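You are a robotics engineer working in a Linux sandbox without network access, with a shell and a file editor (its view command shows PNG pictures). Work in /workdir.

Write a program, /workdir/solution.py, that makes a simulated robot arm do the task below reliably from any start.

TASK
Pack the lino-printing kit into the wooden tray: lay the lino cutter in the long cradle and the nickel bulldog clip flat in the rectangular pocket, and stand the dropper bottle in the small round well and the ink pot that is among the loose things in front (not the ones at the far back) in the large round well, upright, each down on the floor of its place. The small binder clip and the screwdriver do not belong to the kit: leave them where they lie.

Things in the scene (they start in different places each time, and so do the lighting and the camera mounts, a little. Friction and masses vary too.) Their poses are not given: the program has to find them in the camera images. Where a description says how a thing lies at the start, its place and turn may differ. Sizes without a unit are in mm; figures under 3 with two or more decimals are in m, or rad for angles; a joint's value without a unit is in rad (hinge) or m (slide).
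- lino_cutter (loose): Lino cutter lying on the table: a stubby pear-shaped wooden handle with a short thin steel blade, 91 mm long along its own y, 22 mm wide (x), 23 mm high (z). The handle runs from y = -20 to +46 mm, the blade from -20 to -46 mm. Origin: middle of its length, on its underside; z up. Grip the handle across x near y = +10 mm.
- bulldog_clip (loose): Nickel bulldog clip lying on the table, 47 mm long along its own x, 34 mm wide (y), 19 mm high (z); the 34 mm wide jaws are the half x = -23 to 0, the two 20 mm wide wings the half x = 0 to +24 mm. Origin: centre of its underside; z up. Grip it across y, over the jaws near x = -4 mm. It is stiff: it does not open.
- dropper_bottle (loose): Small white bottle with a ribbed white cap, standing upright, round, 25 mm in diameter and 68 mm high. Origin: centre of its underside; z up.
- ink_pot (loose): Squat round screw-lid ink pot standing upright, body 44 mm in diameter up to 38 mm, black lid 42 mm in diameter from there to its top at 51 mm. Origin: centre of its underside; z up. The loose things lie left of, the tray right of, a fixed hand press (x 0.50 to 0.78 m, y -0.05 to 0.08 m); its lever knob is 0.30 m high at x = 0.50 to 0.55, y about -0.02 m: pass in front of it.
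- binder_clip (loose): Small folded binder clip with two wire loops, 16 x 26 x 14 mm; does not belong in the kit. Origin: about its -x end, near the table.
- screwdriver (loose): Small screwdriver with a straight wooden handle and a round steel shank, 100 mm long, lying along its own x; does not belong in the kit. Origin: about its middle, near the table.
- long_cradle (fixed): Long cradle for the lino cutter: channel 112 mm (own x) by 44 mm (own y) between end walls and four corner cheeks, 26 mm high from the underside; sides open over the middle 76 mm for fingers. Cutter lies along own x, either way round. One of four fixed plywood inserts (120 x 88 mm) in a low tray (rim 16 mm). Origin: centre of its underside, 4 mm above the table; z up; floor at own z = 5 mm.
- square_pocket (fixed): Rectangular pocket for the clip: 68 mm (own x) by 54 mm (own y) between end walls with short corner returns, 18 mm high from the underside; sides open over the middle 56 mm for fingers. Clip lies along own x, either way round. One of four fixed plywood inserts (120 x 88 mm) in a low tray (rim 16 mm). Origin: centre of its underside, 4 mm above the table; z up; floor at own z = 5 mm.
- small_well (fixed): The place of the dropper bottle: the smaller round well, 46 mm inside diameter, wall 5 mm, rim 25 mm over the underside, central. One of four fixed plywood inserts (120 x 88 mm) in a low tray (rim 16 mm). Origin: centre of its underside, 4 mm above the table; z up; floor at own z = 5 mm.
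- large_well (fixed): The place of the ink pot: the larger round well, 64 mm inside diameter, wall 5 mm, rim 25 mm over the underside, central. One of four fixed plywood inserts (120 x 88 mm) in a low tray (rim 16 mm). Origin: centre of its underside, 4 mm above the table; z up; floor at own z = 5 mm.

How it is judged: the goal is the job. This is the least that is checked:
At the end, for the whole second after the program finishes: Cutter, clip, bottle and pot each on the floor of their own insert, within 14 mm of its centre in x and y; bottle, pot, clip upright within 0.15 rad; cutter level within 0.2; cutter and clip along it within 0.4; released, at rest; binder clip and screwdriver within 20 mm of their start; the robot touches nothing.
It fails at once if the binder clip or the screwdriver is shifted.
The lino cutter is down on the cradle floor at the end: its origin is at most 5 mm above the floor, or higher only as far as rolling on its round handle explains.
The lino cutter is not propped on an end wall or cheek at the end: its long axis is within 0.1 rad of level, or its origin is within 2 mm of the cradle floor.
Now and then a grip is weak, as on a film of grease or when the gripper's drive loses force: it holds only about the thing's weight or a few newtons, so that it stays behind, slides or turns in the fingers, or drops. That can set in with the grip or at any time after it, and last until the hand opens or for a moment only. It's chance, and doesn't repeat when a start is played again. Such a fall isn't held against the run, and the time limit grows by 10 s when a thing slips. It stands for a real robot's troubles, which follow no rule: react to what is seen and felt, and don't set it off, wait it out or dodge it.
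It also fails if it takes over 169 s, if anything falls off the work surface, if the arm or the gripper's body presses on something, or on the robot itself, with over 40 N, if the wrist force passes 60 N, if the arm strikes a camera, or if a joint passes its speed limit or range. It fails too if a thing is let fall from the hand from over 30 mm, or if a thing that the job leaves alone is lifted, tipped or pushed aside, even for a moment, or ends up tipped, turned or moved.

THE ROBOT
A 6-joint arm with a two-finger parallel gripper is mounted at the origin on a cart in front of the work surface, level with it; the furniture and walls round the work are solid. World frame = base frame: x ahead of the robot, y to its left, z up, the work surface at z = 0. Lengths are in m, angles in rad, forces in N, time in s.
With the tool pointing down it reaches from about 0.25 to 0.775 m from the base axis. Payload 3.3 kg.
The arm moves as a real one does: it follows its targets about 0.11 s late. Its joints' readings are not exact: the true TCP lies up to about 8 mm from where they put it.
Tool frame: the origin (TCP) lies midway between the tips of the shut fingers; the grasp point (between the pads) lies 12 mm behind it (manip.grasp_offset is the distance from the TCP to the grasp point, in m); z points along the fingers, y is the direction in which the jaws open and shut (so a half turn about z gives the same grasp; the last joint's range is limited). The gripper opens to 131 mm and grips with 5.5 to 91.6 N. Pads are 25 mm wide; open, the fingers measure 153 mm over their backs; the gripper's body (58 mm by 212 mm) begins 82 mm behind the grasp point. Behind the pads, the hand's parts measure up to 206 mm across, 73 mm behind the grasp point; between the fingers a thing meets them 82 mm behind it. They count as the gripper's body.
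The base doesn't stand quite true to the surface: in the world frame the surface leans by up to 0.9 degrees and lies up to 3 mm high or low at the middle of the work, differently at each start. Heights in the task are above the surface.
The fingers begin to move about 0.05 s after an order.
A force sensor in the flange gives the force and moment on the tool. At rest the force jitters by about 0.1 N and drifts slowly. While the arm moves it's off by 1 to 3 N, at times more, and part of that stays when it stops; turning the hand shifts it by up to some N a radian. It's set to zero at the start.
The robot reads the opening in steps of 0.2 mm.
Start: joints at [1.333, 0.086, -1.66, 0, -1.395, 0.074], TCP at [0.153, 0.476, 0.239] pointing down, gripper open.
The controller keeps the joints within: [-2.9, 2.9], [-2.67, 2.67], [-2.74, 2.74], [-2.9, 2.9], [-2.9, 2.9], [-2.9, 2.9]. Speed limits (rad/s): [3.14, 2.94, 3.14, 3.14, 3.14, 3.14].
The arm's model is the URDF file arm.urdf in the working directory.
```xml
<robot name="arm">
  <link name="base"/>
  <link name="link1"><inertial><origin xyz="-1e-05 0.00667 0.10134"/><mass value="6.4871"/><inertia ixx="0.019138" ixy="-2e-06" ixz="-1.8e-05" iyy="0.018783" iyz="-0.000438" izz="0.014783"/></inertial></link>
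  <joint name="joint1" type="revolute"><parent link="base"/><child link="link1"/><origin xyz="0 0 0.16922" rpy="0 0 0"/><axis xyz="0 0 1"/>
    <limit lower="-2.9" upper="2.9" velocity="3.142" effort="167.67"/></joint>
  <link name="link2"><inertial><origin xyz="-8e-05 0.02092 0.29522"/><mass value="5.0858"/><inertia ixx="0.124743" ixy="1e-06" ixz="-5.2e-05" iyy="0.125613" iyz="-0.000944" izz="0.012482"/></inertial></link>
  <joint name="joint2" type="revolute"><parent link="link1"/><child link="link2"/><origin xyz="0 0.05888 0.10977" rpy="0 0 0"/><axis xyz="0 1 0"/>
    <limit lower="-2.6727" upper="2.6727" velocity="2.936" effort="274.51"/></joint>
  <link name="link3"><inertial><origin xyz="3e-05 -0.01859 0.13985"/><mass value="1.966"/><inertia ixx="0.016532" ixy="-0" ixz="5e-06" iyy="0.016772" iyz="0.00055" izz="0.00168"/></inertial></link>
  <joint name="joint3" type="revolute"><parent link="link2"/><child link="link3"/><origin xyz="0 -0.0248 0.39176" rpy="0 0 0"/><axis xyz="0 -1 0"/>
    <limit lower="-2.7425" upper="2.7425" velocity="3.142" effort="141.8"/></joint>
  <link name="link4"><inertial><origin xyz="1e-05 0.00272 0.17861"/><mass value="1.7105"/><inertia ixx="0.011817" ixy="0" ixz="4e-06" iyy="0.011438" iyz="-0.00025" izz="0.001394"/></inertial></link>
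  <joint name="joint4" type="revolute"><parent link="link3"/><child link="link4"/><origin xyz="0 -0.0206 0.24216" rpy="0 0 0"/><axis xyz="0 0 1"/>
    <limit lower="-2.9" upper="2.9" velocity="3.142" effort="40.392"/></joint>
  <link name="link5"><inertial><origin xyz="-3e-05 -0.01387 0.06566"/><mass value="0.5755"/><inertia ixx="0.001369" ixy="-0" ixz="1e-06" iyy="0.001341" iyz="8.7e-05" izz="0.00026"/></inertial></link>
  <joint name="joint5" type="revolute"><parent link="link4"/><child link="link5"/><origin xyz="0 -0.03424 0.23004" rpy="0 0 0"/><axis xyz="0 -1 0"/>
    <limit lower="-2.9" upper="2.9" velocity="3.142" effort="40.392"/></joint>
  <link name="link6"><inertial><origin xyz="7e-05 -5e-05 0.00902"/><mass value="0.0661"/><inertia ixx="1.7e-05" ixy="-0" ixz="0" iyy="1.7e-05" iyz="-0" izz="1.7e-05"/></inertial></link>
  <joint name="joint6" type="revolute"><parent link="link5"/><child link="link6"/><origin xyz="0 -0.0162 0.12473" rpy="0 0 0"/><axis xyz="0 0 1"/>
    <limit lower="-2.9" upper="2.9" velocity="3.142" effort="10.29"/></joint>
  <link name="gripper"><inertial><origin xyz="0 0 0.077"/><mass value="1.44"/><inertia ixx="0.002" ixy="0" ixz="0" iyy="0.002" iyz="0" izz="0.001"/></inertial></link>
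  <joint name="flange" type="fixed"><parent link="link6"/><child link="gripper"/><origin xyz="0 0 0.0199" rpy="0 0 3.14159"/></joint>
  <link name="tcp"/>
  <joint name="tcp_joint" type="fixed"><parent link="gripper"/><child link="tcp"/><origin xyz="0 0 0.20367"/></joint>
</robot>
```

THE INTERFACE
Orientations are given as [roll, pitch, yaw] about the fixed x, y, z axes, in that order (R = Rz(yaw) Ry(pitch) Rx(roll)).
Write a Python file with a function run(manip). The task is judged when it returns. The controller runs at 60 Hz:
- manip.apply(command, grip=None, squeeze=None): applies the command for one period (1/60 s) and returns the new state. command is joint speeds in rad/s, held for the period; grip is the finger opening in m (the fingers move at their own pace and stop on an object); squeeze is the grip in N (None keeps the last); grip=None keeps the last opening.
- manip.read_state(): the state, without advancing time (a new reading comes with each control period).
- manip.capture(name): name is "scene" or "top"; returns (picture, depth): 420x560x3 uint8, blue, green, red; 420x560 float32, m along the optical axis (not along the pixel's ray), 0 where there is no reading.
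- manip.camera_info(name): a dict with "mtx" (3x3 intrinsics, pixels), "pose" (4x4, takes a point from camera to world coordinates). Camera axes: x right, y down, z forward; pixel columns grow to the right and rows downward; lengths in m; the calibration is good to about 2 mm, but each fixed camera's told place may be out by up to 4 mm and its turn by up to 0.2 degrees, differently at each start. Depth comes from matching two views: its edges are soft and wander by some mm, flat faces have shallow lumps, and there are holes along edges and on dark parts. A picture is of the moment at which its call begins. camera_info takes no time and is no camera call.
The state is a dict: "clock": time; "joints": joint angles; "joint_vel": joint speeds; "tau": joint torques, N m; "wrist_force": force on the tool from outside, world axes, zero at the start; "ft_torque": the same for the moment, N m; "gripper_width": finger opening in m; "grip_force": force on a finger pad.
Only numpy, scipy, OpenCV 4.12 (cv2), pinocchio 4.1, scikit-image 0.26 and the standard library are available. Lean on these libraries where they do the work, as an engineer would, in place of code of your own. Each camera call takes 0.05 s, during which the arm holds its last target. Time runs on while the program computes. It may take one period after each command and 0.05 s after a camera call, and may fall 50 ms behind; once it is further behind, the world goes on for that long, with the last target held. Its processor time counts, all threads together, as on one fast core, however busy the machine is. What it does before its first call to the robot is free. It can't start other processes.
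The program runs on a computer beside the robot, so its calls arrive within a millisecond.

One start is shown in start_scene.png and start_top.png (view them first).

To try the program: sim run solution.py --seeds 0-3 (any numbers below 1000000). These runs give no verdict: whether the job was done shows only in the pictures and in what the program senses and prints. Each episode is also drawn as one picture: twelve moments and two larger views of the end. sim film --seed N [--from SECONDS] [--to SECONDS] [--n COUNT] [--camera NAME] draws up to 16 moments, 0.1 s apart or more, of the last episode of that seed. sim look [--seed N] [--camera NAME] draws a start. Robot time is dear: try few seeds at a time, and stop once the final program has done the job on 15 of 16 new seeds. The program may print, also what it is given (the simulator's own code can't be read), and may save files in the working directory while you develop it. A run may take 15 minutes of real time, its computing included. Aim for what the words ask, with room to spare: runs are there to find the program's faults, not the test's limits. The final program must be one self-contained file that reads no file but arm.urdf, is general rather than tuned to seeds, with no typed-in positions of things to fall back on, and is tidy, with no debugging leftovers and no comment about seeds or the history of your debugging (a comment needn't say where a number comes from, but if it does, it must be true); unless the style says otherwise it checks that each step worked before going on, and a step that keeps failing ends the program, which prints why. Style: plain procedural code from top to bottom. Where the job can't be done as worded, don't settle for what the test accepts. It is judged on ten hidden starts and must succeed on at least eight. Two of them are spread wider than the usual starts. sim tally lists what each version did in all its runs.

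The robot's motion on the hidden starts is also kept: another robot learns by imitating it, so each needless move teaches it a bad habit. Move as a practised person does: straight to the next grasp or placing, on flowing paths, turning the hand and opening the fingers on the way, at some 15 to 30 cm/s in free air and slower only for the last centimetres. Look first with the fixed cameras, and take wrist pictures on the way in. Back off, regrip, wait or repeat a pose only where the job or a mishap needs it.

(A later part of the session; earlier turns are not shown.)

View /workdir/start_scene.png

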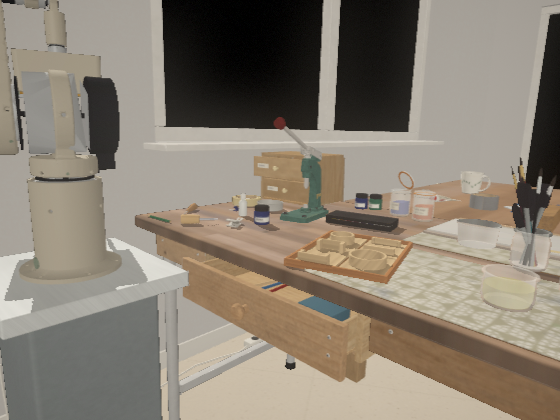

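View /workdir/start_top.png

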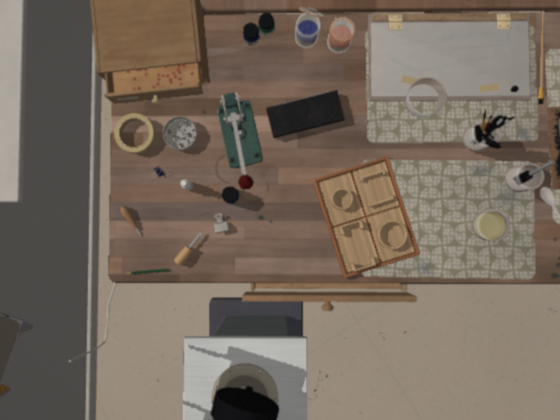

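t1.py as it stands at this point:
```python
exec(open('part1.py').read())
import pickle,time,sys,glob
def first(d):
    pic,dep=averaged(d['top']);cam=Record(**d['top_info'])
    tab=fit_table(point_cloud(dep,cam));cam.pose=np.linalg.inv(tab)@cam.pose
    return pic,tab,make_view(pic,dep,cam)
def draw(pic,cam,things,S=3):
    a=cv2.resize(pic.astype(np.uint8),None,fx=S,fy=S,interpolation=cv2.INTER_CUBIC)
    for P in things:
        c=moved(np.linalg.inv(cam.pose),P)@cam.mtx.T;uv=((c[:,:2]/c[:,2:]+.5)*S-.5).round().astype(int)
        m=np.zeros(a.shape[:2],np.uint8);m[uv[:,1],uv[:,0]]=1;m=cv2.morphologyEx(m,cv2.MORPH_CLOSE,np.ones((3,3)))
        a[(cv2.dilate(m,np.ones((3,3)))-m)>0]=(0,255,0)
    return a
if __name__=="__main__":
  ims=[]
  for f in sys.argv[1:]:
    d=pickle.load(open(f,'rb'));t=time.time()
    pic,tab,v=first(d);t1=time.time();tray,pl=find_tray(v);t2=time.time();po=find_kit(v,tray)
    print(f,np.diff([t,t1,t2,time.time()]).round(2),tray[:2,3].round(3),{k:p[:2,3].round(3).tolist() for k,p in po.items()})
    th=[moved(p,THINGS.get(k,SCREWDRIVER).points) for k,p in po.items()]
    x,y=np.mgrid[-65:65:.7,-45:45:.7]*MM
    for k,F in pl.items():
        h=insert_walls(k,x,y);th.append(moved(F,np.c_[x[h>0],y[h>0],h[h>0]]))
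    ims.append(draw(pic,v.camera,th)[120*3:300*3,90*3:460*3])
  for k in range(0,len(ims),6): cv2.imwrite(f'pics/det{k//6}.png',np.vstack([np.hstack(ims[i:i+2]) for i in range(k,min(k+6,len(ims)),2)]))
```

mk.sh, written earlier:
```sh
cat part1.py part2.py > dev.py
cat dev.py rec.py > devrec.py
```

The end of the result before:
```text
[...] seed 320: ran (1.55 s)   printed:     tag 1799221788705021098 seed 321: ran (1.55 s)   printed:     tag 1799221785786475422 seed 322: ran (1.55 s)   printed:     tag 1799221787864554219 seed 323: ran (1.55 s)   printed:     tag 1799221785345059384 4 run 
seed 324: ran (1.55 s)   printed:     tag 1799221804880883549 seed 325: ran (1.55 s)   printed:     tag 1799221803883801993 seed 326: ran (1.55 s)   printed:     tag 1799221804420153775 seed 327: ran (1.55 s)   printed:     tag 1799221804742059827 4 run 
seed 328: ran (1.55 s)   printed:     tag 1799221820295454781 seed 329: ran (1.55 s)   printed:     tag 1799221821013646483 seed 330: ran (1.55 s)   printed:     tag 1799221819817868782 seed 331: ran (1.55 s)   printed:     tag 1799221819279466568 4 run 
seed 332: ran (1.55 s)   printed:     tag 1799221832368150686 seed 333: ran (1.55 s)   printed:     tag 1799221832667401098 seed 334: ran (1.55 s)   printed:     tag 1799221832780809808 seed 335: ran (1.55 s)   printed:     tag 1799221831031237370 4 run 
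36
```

```bash
cd /workdir && export OMP_NUM_THREADS=1; sh mk.sh
python3 t1.py data/s*.pkl | cut -c1-210 ; python3 t1.py data/g_*.pkl | cut -c1-190; cat fake.py
```

```text
DBG tray [ 0.47 -0.39] [0.86 0.83 0.82 0.73]
DBG pot 0.03 0.72 1.8 | DBG bottle 0.10 0.45 7.1 | DBG screwdriver 0.07 0.50 4.0 | DBG clip 0.06 0.35 0.8 | DBG cutter 0.09 0.39 1.7 | data/s0.pkl [0.11 0.21 0.31] [ 0.47 -0.39] {'pot': [0.552, 0.211], 'bottle'
DBG tray [ 0.456 -0.31 ] [0.84 0.89 0.77 0.71]
DBG pot 0.03 0.69 4.3 | DBG bottle 0.05 0.53 0.8 | DBG screwdriver 0.08 0.49 3.0 | DBG clip 0.07 0.37 1.3 | DBG cutter 0.12 0.41 0.5 | data/s1.pkl [0.06 0.21 0.24] [ 0.456 -0.31 ] {'pot': [0.376, 0.239], 'bottl
DBG tray [ 0.459 -0.412] [0.86 0.84 0.83 0.66]
DBG pot 0.02 0.56 1.9 | DBG bottle 0.07 0.57 3.7 | DBG screwdriver 0.07 0.43 2.4 | DBG clip 0.05 0.43 1.4 | DBG cutter 0.16 0.36 3.3 | data/s10.pkl [0.06 0.21 0.29] [ 0.459 -0.412] {'pot': [0.393, 0.195], 'bott
DBG tray [ 0.475 -0.403] [0.83 0.9  0.82 0.74]
DBG pot 0.04 0.76 0.2 | DBG bottle 0.03 0.54 0.4 | DBG screwdriver 0.09 0.58 2.5 | DBG clip 0.05 0.44 1.7 | DBG cutter 0.09 0.40 2.2 | data/s11.pkl [0.05 0.2  0.21] [ 0.475 -0.403] {'pot': [0.575, 0.225], 'bott
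DBG tray [ 0.492 -0.411] [0.88 0.82 0.82 0.77]
DBG pot 0.03 0.70 0.9 | DBG bottle 0.04 0.46 3.5 | DBG screwdriver 0.07 0.56 1.3 | DBG clip 0.05 0.45 3.3 | DBG cutter 0.13 0.40 2.9 | data/s2.pkl [0.06 0.21 0.22] [ 0.492 -0.411] {'pot': [0.439, 0.296], 'bottl
DBG tray [ 0.466 -0.43 ] [0.82 0.79 0.67 0.73]
DBG pot 0.03 0.71 4.1 | DBG bottle 0.06 0.57 2.4 | DBG screwdriver 0.03 0.53 2.9 | DBG clip 0.06 0.46 0.8 | DBG cutter 0.06 0.38 2.9 | data/s207.pkl [0.07 0.2  0.22] [ 0.466 -0.43 ] {'pot': [0.364, 0.294], 'bot
DBG tray [ 0.467 -0.391] [0.86 0.9  0.79 0.72]
DBG pot 0.04 0.64 2.5 | DBG bottle 0.02 0.44 4.4 | DBG screwdriver 0.03 0.51 1.9 | DBG clip 0.05 0.47 2.4 | DBG cutter 0.21 0.33 2.8 | data/s212.pkl [0.05 0.2  0.22] [ 0.467 -0.391] {'pot': [0.536, 0.247], 'bot
DBG tray [ 0.5   -0.362] [0.88 0.89 0.78 0.74]
DBG pot 0.03 0.76 2.3 | DBG bottle 0.02 0.62 2.6 | DBG screwdriver 0.09 0.36 1.7 | DBG clip 0.10 0.35 1.9 | DBG cutter 0.17 0.35 2.9 | data/s3.pkl [0.05 0.21 0.23] [ 0.5   -0.362] {'pot': [0.486, 0.138], 'bottl
DBG tray [ 0.481 -0.364] [0.87 0.78 0.78 0.66]
DBG pot 0.02 0.78 1.9 | DBG bottle 0.09 0.57 6.4 | DBG screwdriver 0.07 0.40 3.1 | DBG clip 0.05 0.52 2.8 | DBG cutter 0.15 0.39 0.5 | data/s4.pkl [0.05 0.22 0.21] [ 0.481 -0.364] {'pot': [0.49, 0.097], 'bottle
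DBG tray [ 0.496 -0.355] [0.84 0.87 0.82 0.77]
DBG pot 0.03 0.76 1.3 | DBG bottle 0.06 0.57 4.0 | DBG screwdriver 0.06 0.49 1.2 | DBG clip 0.06 0.36 0.5 | DBG cutter 0.10 0.35 5.1 | data/s5.pkl [0.05 0.21 0.21] [ 0.496 -0.355] {'pot': [0.481, 0.033], 'bottl
DBG tray [ 0.51  -0.359] [0.87 0.89 0.8  0.79]
DBG pot 0.04 0.67 2.8 | DBG bottle 0.08 0.47 6.4 | DBG screwdriver 0.05 0.46 3.3 | DBG clip 0.10 0.44 3.6 | DBG cutter 0.18 0.36 3.6 | data/s6.pkl [0.05 0.2  0.25] [ 0.51  -0.359] {'pot': [0.347, 0.308], 'bottl
DBG tray [ 0.512 -0.33 ] [0.77 0.81 0.79 0.68]
DBG pot 0.02 0.74 1.3 | DBG bottle 0.08 0.60 3.6 | DBG screwdriver 0.06 0.56 1.6 | DBG clip 0.06 0.42 1.7 | DBG cutter 0.11 0.41 0.8 | data/s7.pkl [0.05 0.2  0.24] [ 0.512 -0.33 ] {'pot': [0.556, 0.076], 'bottl
DBG tray [ 0.454 -0.427] [0.83 0.82 0.75 0.77]
DBG pot 0.02 0.75 2.6 | DBG bottle 0.06 0.60 5.4 | DBG screwdriver 0.09 0.50 3.4 | DBG clip 0.04 0.55 3.8 | DBG cutter 0.14 0.37 1.6 | data/s8.pkl [0.06 0.2  0.22] [ 0.454 -0.427] {'pot': [0.499, 0.182], 'bottl
DBG tray [ 0.488 -0.412] [0.81 0.88 0.8  0.71]
DBG pot 0.02 0.75 2.9 | DBG bottle 0.04 0.42 5.0 | DBG screwdriver 0.05 0.57 2.9 | DBG clip 0.08 0.48 1.8 | DBG cutter 0.09 0.35 2.0 | data/s9.pkl [0.06 0.2  0.21] [ 0.488 -0.412] {'pot': [0.464, 0.228], 'bottl
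DBG tray [ 0.489 -0.367] [0.89 0.82 0.82 0.76]
DBG pot 0.03 0.76 2.5 | DBG bottle 0.02 0.55 3.5 | DBG screwdriver 0.09 0.42 5.4 | DBG clip 0.03 0.55 2.5 | DBG cutter 0.12 0.37 1.6 | data/g_1799221700676279946.pkl [0.14 0.25 0.23] [ 0.489
DBG tray [ 0.519 -0.369] [0.81 0.87 0.75 0.7 ]
DBG pot 0.03 0.42 0.9 | DBG bottle 0.08 0.60 1.3 | DBG screwdriver 0.06 0.44 4.6 | DBG clip 0.06 0.40 2.1 | DBG cutter 0.17 0.36 1.2 | data/g_1799221700961689137.pkl [0.06 0.21 0.28] [ 0.519
DBG tray [ 0.499 -0.334] [0.89 0.9  0.75 0.72]
DBG pot 0.03 0.67 1.5 | DBG bottle 0.04 0.60 3.7 | DBG screwdriver 0.05 0.54 3.4 | DBG clip 0.08 0.36 1.7 | DBG cutter 0.12 0.40 0.7 | data/g_1799221703494903484.pkl [0.06 0.21 0.22] [ 0.499
DBG tray [ 0.463 -0.374] [0.88 0.84 0.81 0.78]
DBG pot 0.04 0.70 1.3 | DBG bottle 0.10 0.57 6.3 | DBG screwdriver 0.08 0.50 3.5 | DBG clip 0.05 0.49 1.6 | DBG cutter 0.10 0.42 1.9 | data/g_1799221703555734768.pkl [0.05 0.2  0.22] [ 0.463
DBG tray [ 0.471 -0.416] [0.86 0.85 0.75 0.66]
DBG pot 0.02 0.58 2.7 | DBG bottle 0.08 0.45 2.9 | DBG screwdriver 0.07 0.49 2.2 | DBG clip 0.10 0.33 3.4 | DBG cutter 0.14 0.36 1.7 | data/g_1799221717847029572.pkl [0.06 0.2  0.24] [ 0.471
DBG tray [ 0.503 -0.329] [0.89 0.87 0.81 0.8 ]
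DBG pot 0.03 0.53 1.9 | DBG bottle 0.04 0.47 1.1 | DBG screwdriver 0.11 0.50 6.2 | DBG clip 0.03 0.45 1.4 | DBG cutter 0.17 0.36 0.8 | data/g_1799221718365463168.pkl [0.07 0.26 0.4 ] [ 0.503
DBG tray [ 0.473 -0.425] [0.88 0.85 0.81 0.69]
DBG pot 0.05 0.56 2.4 | DBG bottle 0.03 0.58 6.2 | DBG screwdriver 0.06 0.43 2.4 | DBG clip 0.05 0.38 1.0 | DBG cutter 0.16 0.36 2.0 | data/g_1799221719817234754.pkl [0.08 0.3  0.31] [ 0.473
DBG tray [ 0.479 -0.391] [0.9  0.92 0.8  0.61]
DBG pot 0.02 0.78 3.3 | DBG bottle 0.04 0.59 3.3 | DBG screwdriver 0.06 0.52 4.4 | DBG clip 0.05 0.45 3.2 | DBG cutter 0.05 0.41 1.1 | data/g_1799221720192573594.pkl [0.07 0.24 0.28] [ 0.479
DBG tray [ 0.49  -0.315] [0.84 0.89 0.82 0.72]
DBG pot 0.02 0.70 3.6 | DBG bottle 0.19 0.63 2.7 | DBG screwdriver 0.06 0.46 6.0 | DBG clip 0.07 0.38 1.7 | DBG cutter 0.12 0.36 2.0 | data/g_1799221735153886988.pkl [0.08 0.29 0.29] [ 0.49 
DBG tray [ 0.458 -0.349] [0.86 0.78 0.7  0.72]
DBG pot 0.03 0.77 4.7 | DBG bottle 0.04 0.56 5.4 | DBG screwdriver 0.09 0.38 2.5 | DBG clip 0.05 0.33 0.9 | DBG cutter 0.18 0.37 2.0 | data/g_1799221735605814515.pkl [0.08 0.29 0.3 ] [ 0.458
DBG tray [ 0.481 -0.333] [0.88 0.87 0.79 0.75]
DBG pot 0.02 0.75 3.1 | DBG bottle 0.11 0.59 5.7 | DBG screwdriver 0.03 0.56 3.6 | DBG clip 0.05 0.32 1.9 | DBG cutter 0.07 0.39 1.7 | data/g_1799221736726394130.pkl [0.08 0.23 0.22] [ 0.481
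DBG tray [ 0.477 -0.403] [0.85 0.89 0.74 0.78]
DBG pot 0.04 0.58 3.5 | DBG bottle 0.02 0.39 1.8 | DBG screwdriver 0.08 0.42 3.5 | DBG clip 0.07 0.41 1.3 | DBG cutter 0.10 0.30 2.5 | data/g_1799221737060876474.pkl [0.06 0.21 0.24] [ 0.477
DBG tray [ 0.453 -0.436] [0.85 0.78 0.85 0.7 ]
DBG pot 0.04 0.65 1.6 | DBG bottle 0.04 0.53 0.9 | DBG screwdriver 0.05 0.37 6.5 | DBG clip 0.04 0.41 1.7 | DBG cutter 0.19 0.35 3.3 | data/g_1799221751389333681.pkl [0.06 0.2  0.27] [ 0.453
DBG tray [ 0.52  -0.325] [0.81 0.87 0.73 0.74]
DBG pot 0.04 0.66 3.2 | DBG bottle 0.07 0.62 3.6 | DBG screwdriver 0.06 0.52 4.3 | DBG clip 0.08 0.43 2.1 | DBG cutter 0.09 0.35 1.3 | data/g_1799221751887536310.pkl [0.06 0.21 0.23] [ 0.52 
DBG tray [ 0.485 -0.359] [0.9  0.85 0.78 0.75]
DBG pot 0.03 0.75 0.9 | DBG bottle 0.06 0.53 1.8 | DBG screwdriver 0.06 0.39 5.7 | DBG clip 0.06 0.49 1.1 | DBG cutter 0.24 0.31 3.9 | data/g_1799221751912858882.pkl [0.08 0.21 0.23] [ 0.485
DBG tray [ 0.468 -0.413] [0.9  0.89 0.84 0.77]
DBG pot 0.03 0.64 1.8 | DBG bottle 0.04 0.56 3.2 | DBG screwdriver 0.04 0.38 3.7 | DBG clip 0.08 0.43 1.5 | DBG cutter 0.22 0.35 0.4 | data/g_1799221753237436526.pkl [0.08 0.29 0.29] [ 0.468
DBG tray [ 0.5   -0.323] [0.9  0.79 0.71 0.74]
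DBG pot 0.04 0.61 2.2 | DBG bottle 0.10 0.54 6.7 | DBG screwdriver 0.04 0.50 3.6 | DBG clip 0.07 0.46 1.3 | DBG cutter 0.15 0.34 1.1 | data/g_1799221768588660442.pkl [0.06 0.21 0.27] [ 0.5  
DBG tray [ 0.453 -0.362] [0.89 0.87 0.75 0.8 ]
DBG pot 0.04 0.62 1.0 | DBG bottle 0.04 0.52 5.2 | DBG screwdriver 0.09 0.32 6.2 | DBG clip 0.05 0.42 2.8 | DBG cutter 0.18 0.29 3.7 | data/g_1799221769095935668.pkl [0.06 0.21 0.27] [ 0.453
DBG tray [ 0.494 -0.342] [0.89 0.84 0.79 0.78]
DBG pot 0.03 0.56 1.6 | DBG bottle 0.09 0.46 4.1 | DBG screwdriver 0.10 0.50 1.6 | DBG clip 0.04 0.34 1.5 | DBG cutter 0.11 0.30 0.9 | data/g_1799221769532439822.pkl [0.06 0.21 0.24] [ 0.494
DBG tray [ 0.481 -0.321] [0.83 0.83 0.86 0.81]
DBG pot 0.03 0.69 1.9 | DBG bottle 0.04 0.50 4.5 | DBG screwdriver 0.06 0.47 4.1 | DBG clip 0.04 0.46 1.5 | DBG cutter 0.08 0.37 3.0 | data/g_1799221771109067309.pkl [0.06 0.21 0.25] [ 0.481
DBG tray [ 0.476 -0.348] [0.77 0.92 0.81 0.68]
DBG pot 0.02 0.72 0.5 | DBG bottle 0.04 0.64 3.6 | DBG screwdriver 0.08 0.49 2.4 | DBG clip 0.06 0.47 3.5 | DBG cutter 0.05 0.32 3.3 | data/g_1799221785345059384.pkl [0.06 0.26 0.24] [ 0.476
DBG tray [ 0.449 -0.428] [0.85 0.9  0.74 0.67]
DBG pot 0.03 0.72 3.0 | DBG bottle 0.04 0.56 4.3 | DBG screwdriver 0.05 0.40 3.3 | DBG clip 0.06 0.52 1.2 | DBG cutter 0.13 0.42 2.0 | data/g_1799221785786475422.pkl [0.06 0.2  0.23] [ 0.449
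DBG tray [ 0.506 -0.378] [0.91 0.88 0.78 0.8 ]
DBG pot 0.05 0.59 4.3 | DBG bottle 0.05 0.58 4.0 | DBG screwdriver 0.14 0.37 0.3 | DBG clip 0.06 0.42 2.3 | DBG cutter 0.19 0.32 1.2 | data/g_1799221787864554219.pkl [0.06 0.21 0.22] [ 0.506
DBG tray [ 0.491 -0.381] [0.86 0.89 0.84 0.75]
DBG pot 0.04 0.78 4.6 | DBG bottle 0.08 0.66 4.1 | DBG screwdriver 0.07 0.45 5.2 | DBG clip 0.06 0.41 0.6 | DBG cutter 0.15 0.35 2.4 | data/g_1799221788705021098.pkl [0.06 0.26 0.29] [ 0.491
DBG tray [ 0.493 -0.376] [0.85 0.87 0.83 0.75]
DBG pot 0.06 0.70 2.7 | DBG bottle 0.03 0.40 3.0 | DBG screwdriver 0.06 0.51 2.9 | DBG clip 0.05 0.32 2.8 | DBG cutter 0.11 0.34 0.9 | data/g_1799221803883801993.pkl [0.06 0.21 0.28] [ 0.493
DBG tray [ 0.479 -0.402] [0.85 0.85 0.79 0.79]
DBG pot 0.05 0.78 4.2 | DBG bottle 0.03 0.59 4.5 | DBG screwdriver 0.05 0.37 2.1 | DBG clip 0.11 0.42 1.2 | DBG cutter 0.15 0.40 1.5 | data/g_1799221804420153775.pkl [0.06 0.21 0.21] [ 0.479
DBG tray [ 0.518 -0.352] [0.9  0.87 0.82 0.72]
DBG pot 0.04 0.73 2.0 | DBG bottle 0.11 0.62 5.2 | DBG screwdriver 0.04 0.46 6.0 | DBG clip 0.07 0.30 3.8 | DBG cutter 0.12 0.35 1.3 | data/g_1799221804742059827.pkl [0.06 0.21 0.22] [ 0.518
DBG tray [ 0.521 -0.322] [0.79 0.85 0.84 0.76]
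DBG pot 0.05 0.72 4.3 | DBG bottle 0.09 0.42 6.3 | DBG screwdriver 0.06 0.48 2.1 | DBG clip 0.06 0.51 2.6 | DBG cutter 0.12 0.40 1.9 | data/g_1799221804880883549.pkl [0.06 0.21 0.22] [ 0.521
DBG tray [ 0.498 -0.38 ] [0.89 0.85 0.81 0.77]
DBG pot 0.04 0.75 1.9 | DBG bottle 0.03 0.37 3.1 | DBG screwdriver 0.03 0.41 2.0 | DBG clip 0.06 0.47 0.9 | DBG cutter 0.13 0.40 2.4 | data/g_1799221819279466568.pkl [0.06 0.21 0.23] [ 0.498
DBG tray [ 0.498 -0.385] [0.91 0.9  0.78 0.75]
DBG pot 0.04 0.65 2.7 | DBG bottle 0.07 0.61 5.2 | DBG screwdriver 0.07 0.45 5.3 | DBG clip 0.05 0.51 1.5 | DBG cutter 0.10 0.35 1.4 | data/g_1799221819817868782.pkl [0.05 0.2  0.21] [ 0.498
DBG tray [ 0.452 -0.381] [0.8  0.83 0.81 0.72]
DBG pot 0.04 0.75 4.2 | DBG bottle 0.04 0.66 6.0 | DBG screwdriver 0.07 0.53 3.0 | DBG clip 0.06 0.39 1.2 | DBG cutter 0.13 0.38 0.9 | data/g_1799221820295454781.pkl [0.05 0.2  0.21] [ 0.452
DBG tray [ 0.46  -0.376] [0.91 0.9  0.7  0.79]
DBG pot 0.03 0.48 3.3 | DBG bottle 0.04 0.53 3.8 | DBG screwdriver 0.08 0.40 2.6 | DBG clip 0.06 0.46 1.2 | DBG cutter 0.13 0.27 3.0 | data/g_1799221821013646483.pkl [0.05 0.2  0.24] [ 0.46 
DBG tray [ 0.506 -0.376] [0.88 0.89 0.79 0.78]
DBG pot 0.02 0.61 5.0 | DBG bottle 0.08 0.56 3.4 | DBG screwdriver 0.06 0.46 3.3 | DBG clip 0.05 0.44 2.8 | DBG cutter 0.15 0.40 0.7 | data/g_1799221831031237370.pkl [0.05 0.21 0.28] [ 0.506
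DBG tray [ 0.456 -0.421] [0.85 0.88 0.76 0.69]
DBG pot 0.03 0.60 1.0 | DBG bottle 0.06 0.53 7.7 | DBG screwdriver 0.08 0.47 3.5 | DBG clip 0.11 0.42 2.0 | DBG cutter 0.15 0.32 2.0 | data/g_1799221832368150686.pkl [0.05 0.29 0.23] [ 0.456
DBG tray [ 0.452 -0.308] [0.91 0.88 0.78 0.71]
DBG pot 0.03 0.53 2.3 | DBG bottle 0.04 0.55 5.0 | DBG screwdriver 0.10 0.43 4.2 | DBG clip 0.19 0.41 1.1 | DBG cutter 0.20 0.32 2.8 | data/g_1799221832667401098.pkl [0.05 0.2  0.24] [ 0.452
DBG tray [ 0.479 -0.378] [0.88 0.8  0.8  0.71]
DBG pot 0.03 0.52 3.9 | DBG bottle 0.12 0.55 4.0 | DBG screwdriver 0.07 0.45 2.3 | DBG clip 0.04 0.44 1.5 | DBG cutter 0.15 0.37 0.9 | data/g_1799221832780809808.pkl [0.05 0.21 0.22] [ 0.479
# offline timing / planning check with a kinematic stand-in
import sys,pickle,time
exec(open('dev.py').read())
class Fake:
    def __init__(s,d): s.d=d;s.q=d['state']['joints'].copy();s.t=0;s.i=0
    def capture(s,n): s.i+=1;return s.d[n][s.i%3]
    def camera_info(s,n): return dict(s.d[n+'_info'])
    def read_state(s): return dict(s.d['state'],joints=s.q.copy(),clock=s.t)
if __name__=='__main__':
 for f in sys.argv[1:]:
    m=Fake(pickle.load(open(f,'rb')));t=time.time();job=survey(m);print(f,'survey',round(time.time()-t,2),len(job.obstacles))
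    for name,th in THINGS.items():
        t0=time.time();ob=obstacles_for(job,name);g=plan_grasp(job,name,ob);t1=time.time()
        p=plan_path(job,g.pick,g.opening,ob);job.pose=g.pick;t2=time.time()
        p2=plan_path(job,g.put,th.width,ob,moved(np.linalg.inv(hand_frame(g.put))@g.goal,th.points));job.pose=g.put;job.poses[name]=g.goal
        print('  ',name,g.pick.round(2),g.put.round(2),round(g.opening,3),np.diff([t0,t1,t2,time.time()]).round(2),len(timed(p,.008,.05)[0])/60//.1/10,len(timed(p2,.008,.05)[0])/60//.1/10)
```

```bash
cd /workdir && export OMP_NUM_THREADS=1
python3 fake.py data/g_*.pkl data/s207.pkl > fake.log 2>&1; grep -c survey fake.log; grep -i -A3 "error\|Traceback" fake.log | head; grep "DBG path" fake.log | awk '{print $(NF-1), $0}' | sort -rn | head -8; echo; grep "^   " fake.log | python3 -c "
import sys,re
for l in sys.stdin:
    a=re.findall(r'\[(.*?)\]',l); p=[float(x) for x in a[0].split()]; t=[float(x) for x in a[2].split()]
    if abs(p[4])>0.01 or max(t)>0.45: print(l.rstrip())"
python3 -c "
import cv2,numpy as np
cv2.imwrite('pics/a.png',cv2.resize(np.vstack([np.hstack([cv2.imread(f'pics/det{i}.png')[:, :] for i in (r,r+1)]) for r in (0,)]),None,fx=0.45,fy=0.45,interpolation=cv2.INTER_AREA))"
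```

View /workdir/pics/det5.png

```text
37
1.17 DBG path (0.04, 0.04, 0.0, 0.1) 1.17 95
0.92 DBG path (0.015, 0.04, 0.1, 0.0) 0.92 95
0.89 DBG path (0.015, 0.1, 0.16, 0.0) 0.89 95
0.53 DBG path (0.015, 0.065, 0.16, 0.1) 0.53 95
0.37 DBG path (0.015, 0.1, 0.1, 0.05) 0.37 95
0.32 DBG path (0.04, 0.015, 0.1, 0.16) 0.32 94
0.31 DBG path (0.04, 0.04, 0.22, 0.0) 0.31 95
0.27 DBG path (0.04, 0.04, 0.16, 0.16) 0.27 94

   clip [ 0.43 -0.05  0.01 -1.05 -0.25] [ 0.4  -0.41  0.02 -0.16 -0.25] 0.06 [0.07 0.02 0.04] 2.4 2.7
   clip [0.45 0.03 0.01 1.65 0.25] [ 0.38 -0.4   0.02  0.16  0.25] 0.06 [0.06 0.06 0.32] 3.5 3.1
   clip [ 0.51  0.07  0.01  0.1  -0.25] [ 0.57 -0.37  0.02 -0.07 -0.25] 0.06 [0.05 0.11 0.09] 2.8 3.0
   cutter [ 0.49 -0.03  0.01  0.5  -0.25] [ 0.57 -0.34  0.02 -0.34 -0.25] 0.047 [0.03 0.01 0.03] 2.4 2.5
   clip [ 0.47 -0.01  0.01 -1.32 -0.25] [ 0.42 -0.34  0.02  0.1  -0.25] 0.06 [0.07 0.08 0.29] 2.9 2.8
   clip [ 0.54  0.08  0.01 -0.23 -0.25] [ 0.44 -0.42  0.02 -0.13 -0.25] 0.06 [0.04 0.06 0.08] 3.0 3.3
   cutter [ 0.49  0.06  0.01  0.79 -0.4 ] [ 0.38 -0.44  0.02  0.12 -0.4 ] 0.047 [0.14 0.29 0.37] 3.2 3.4
```

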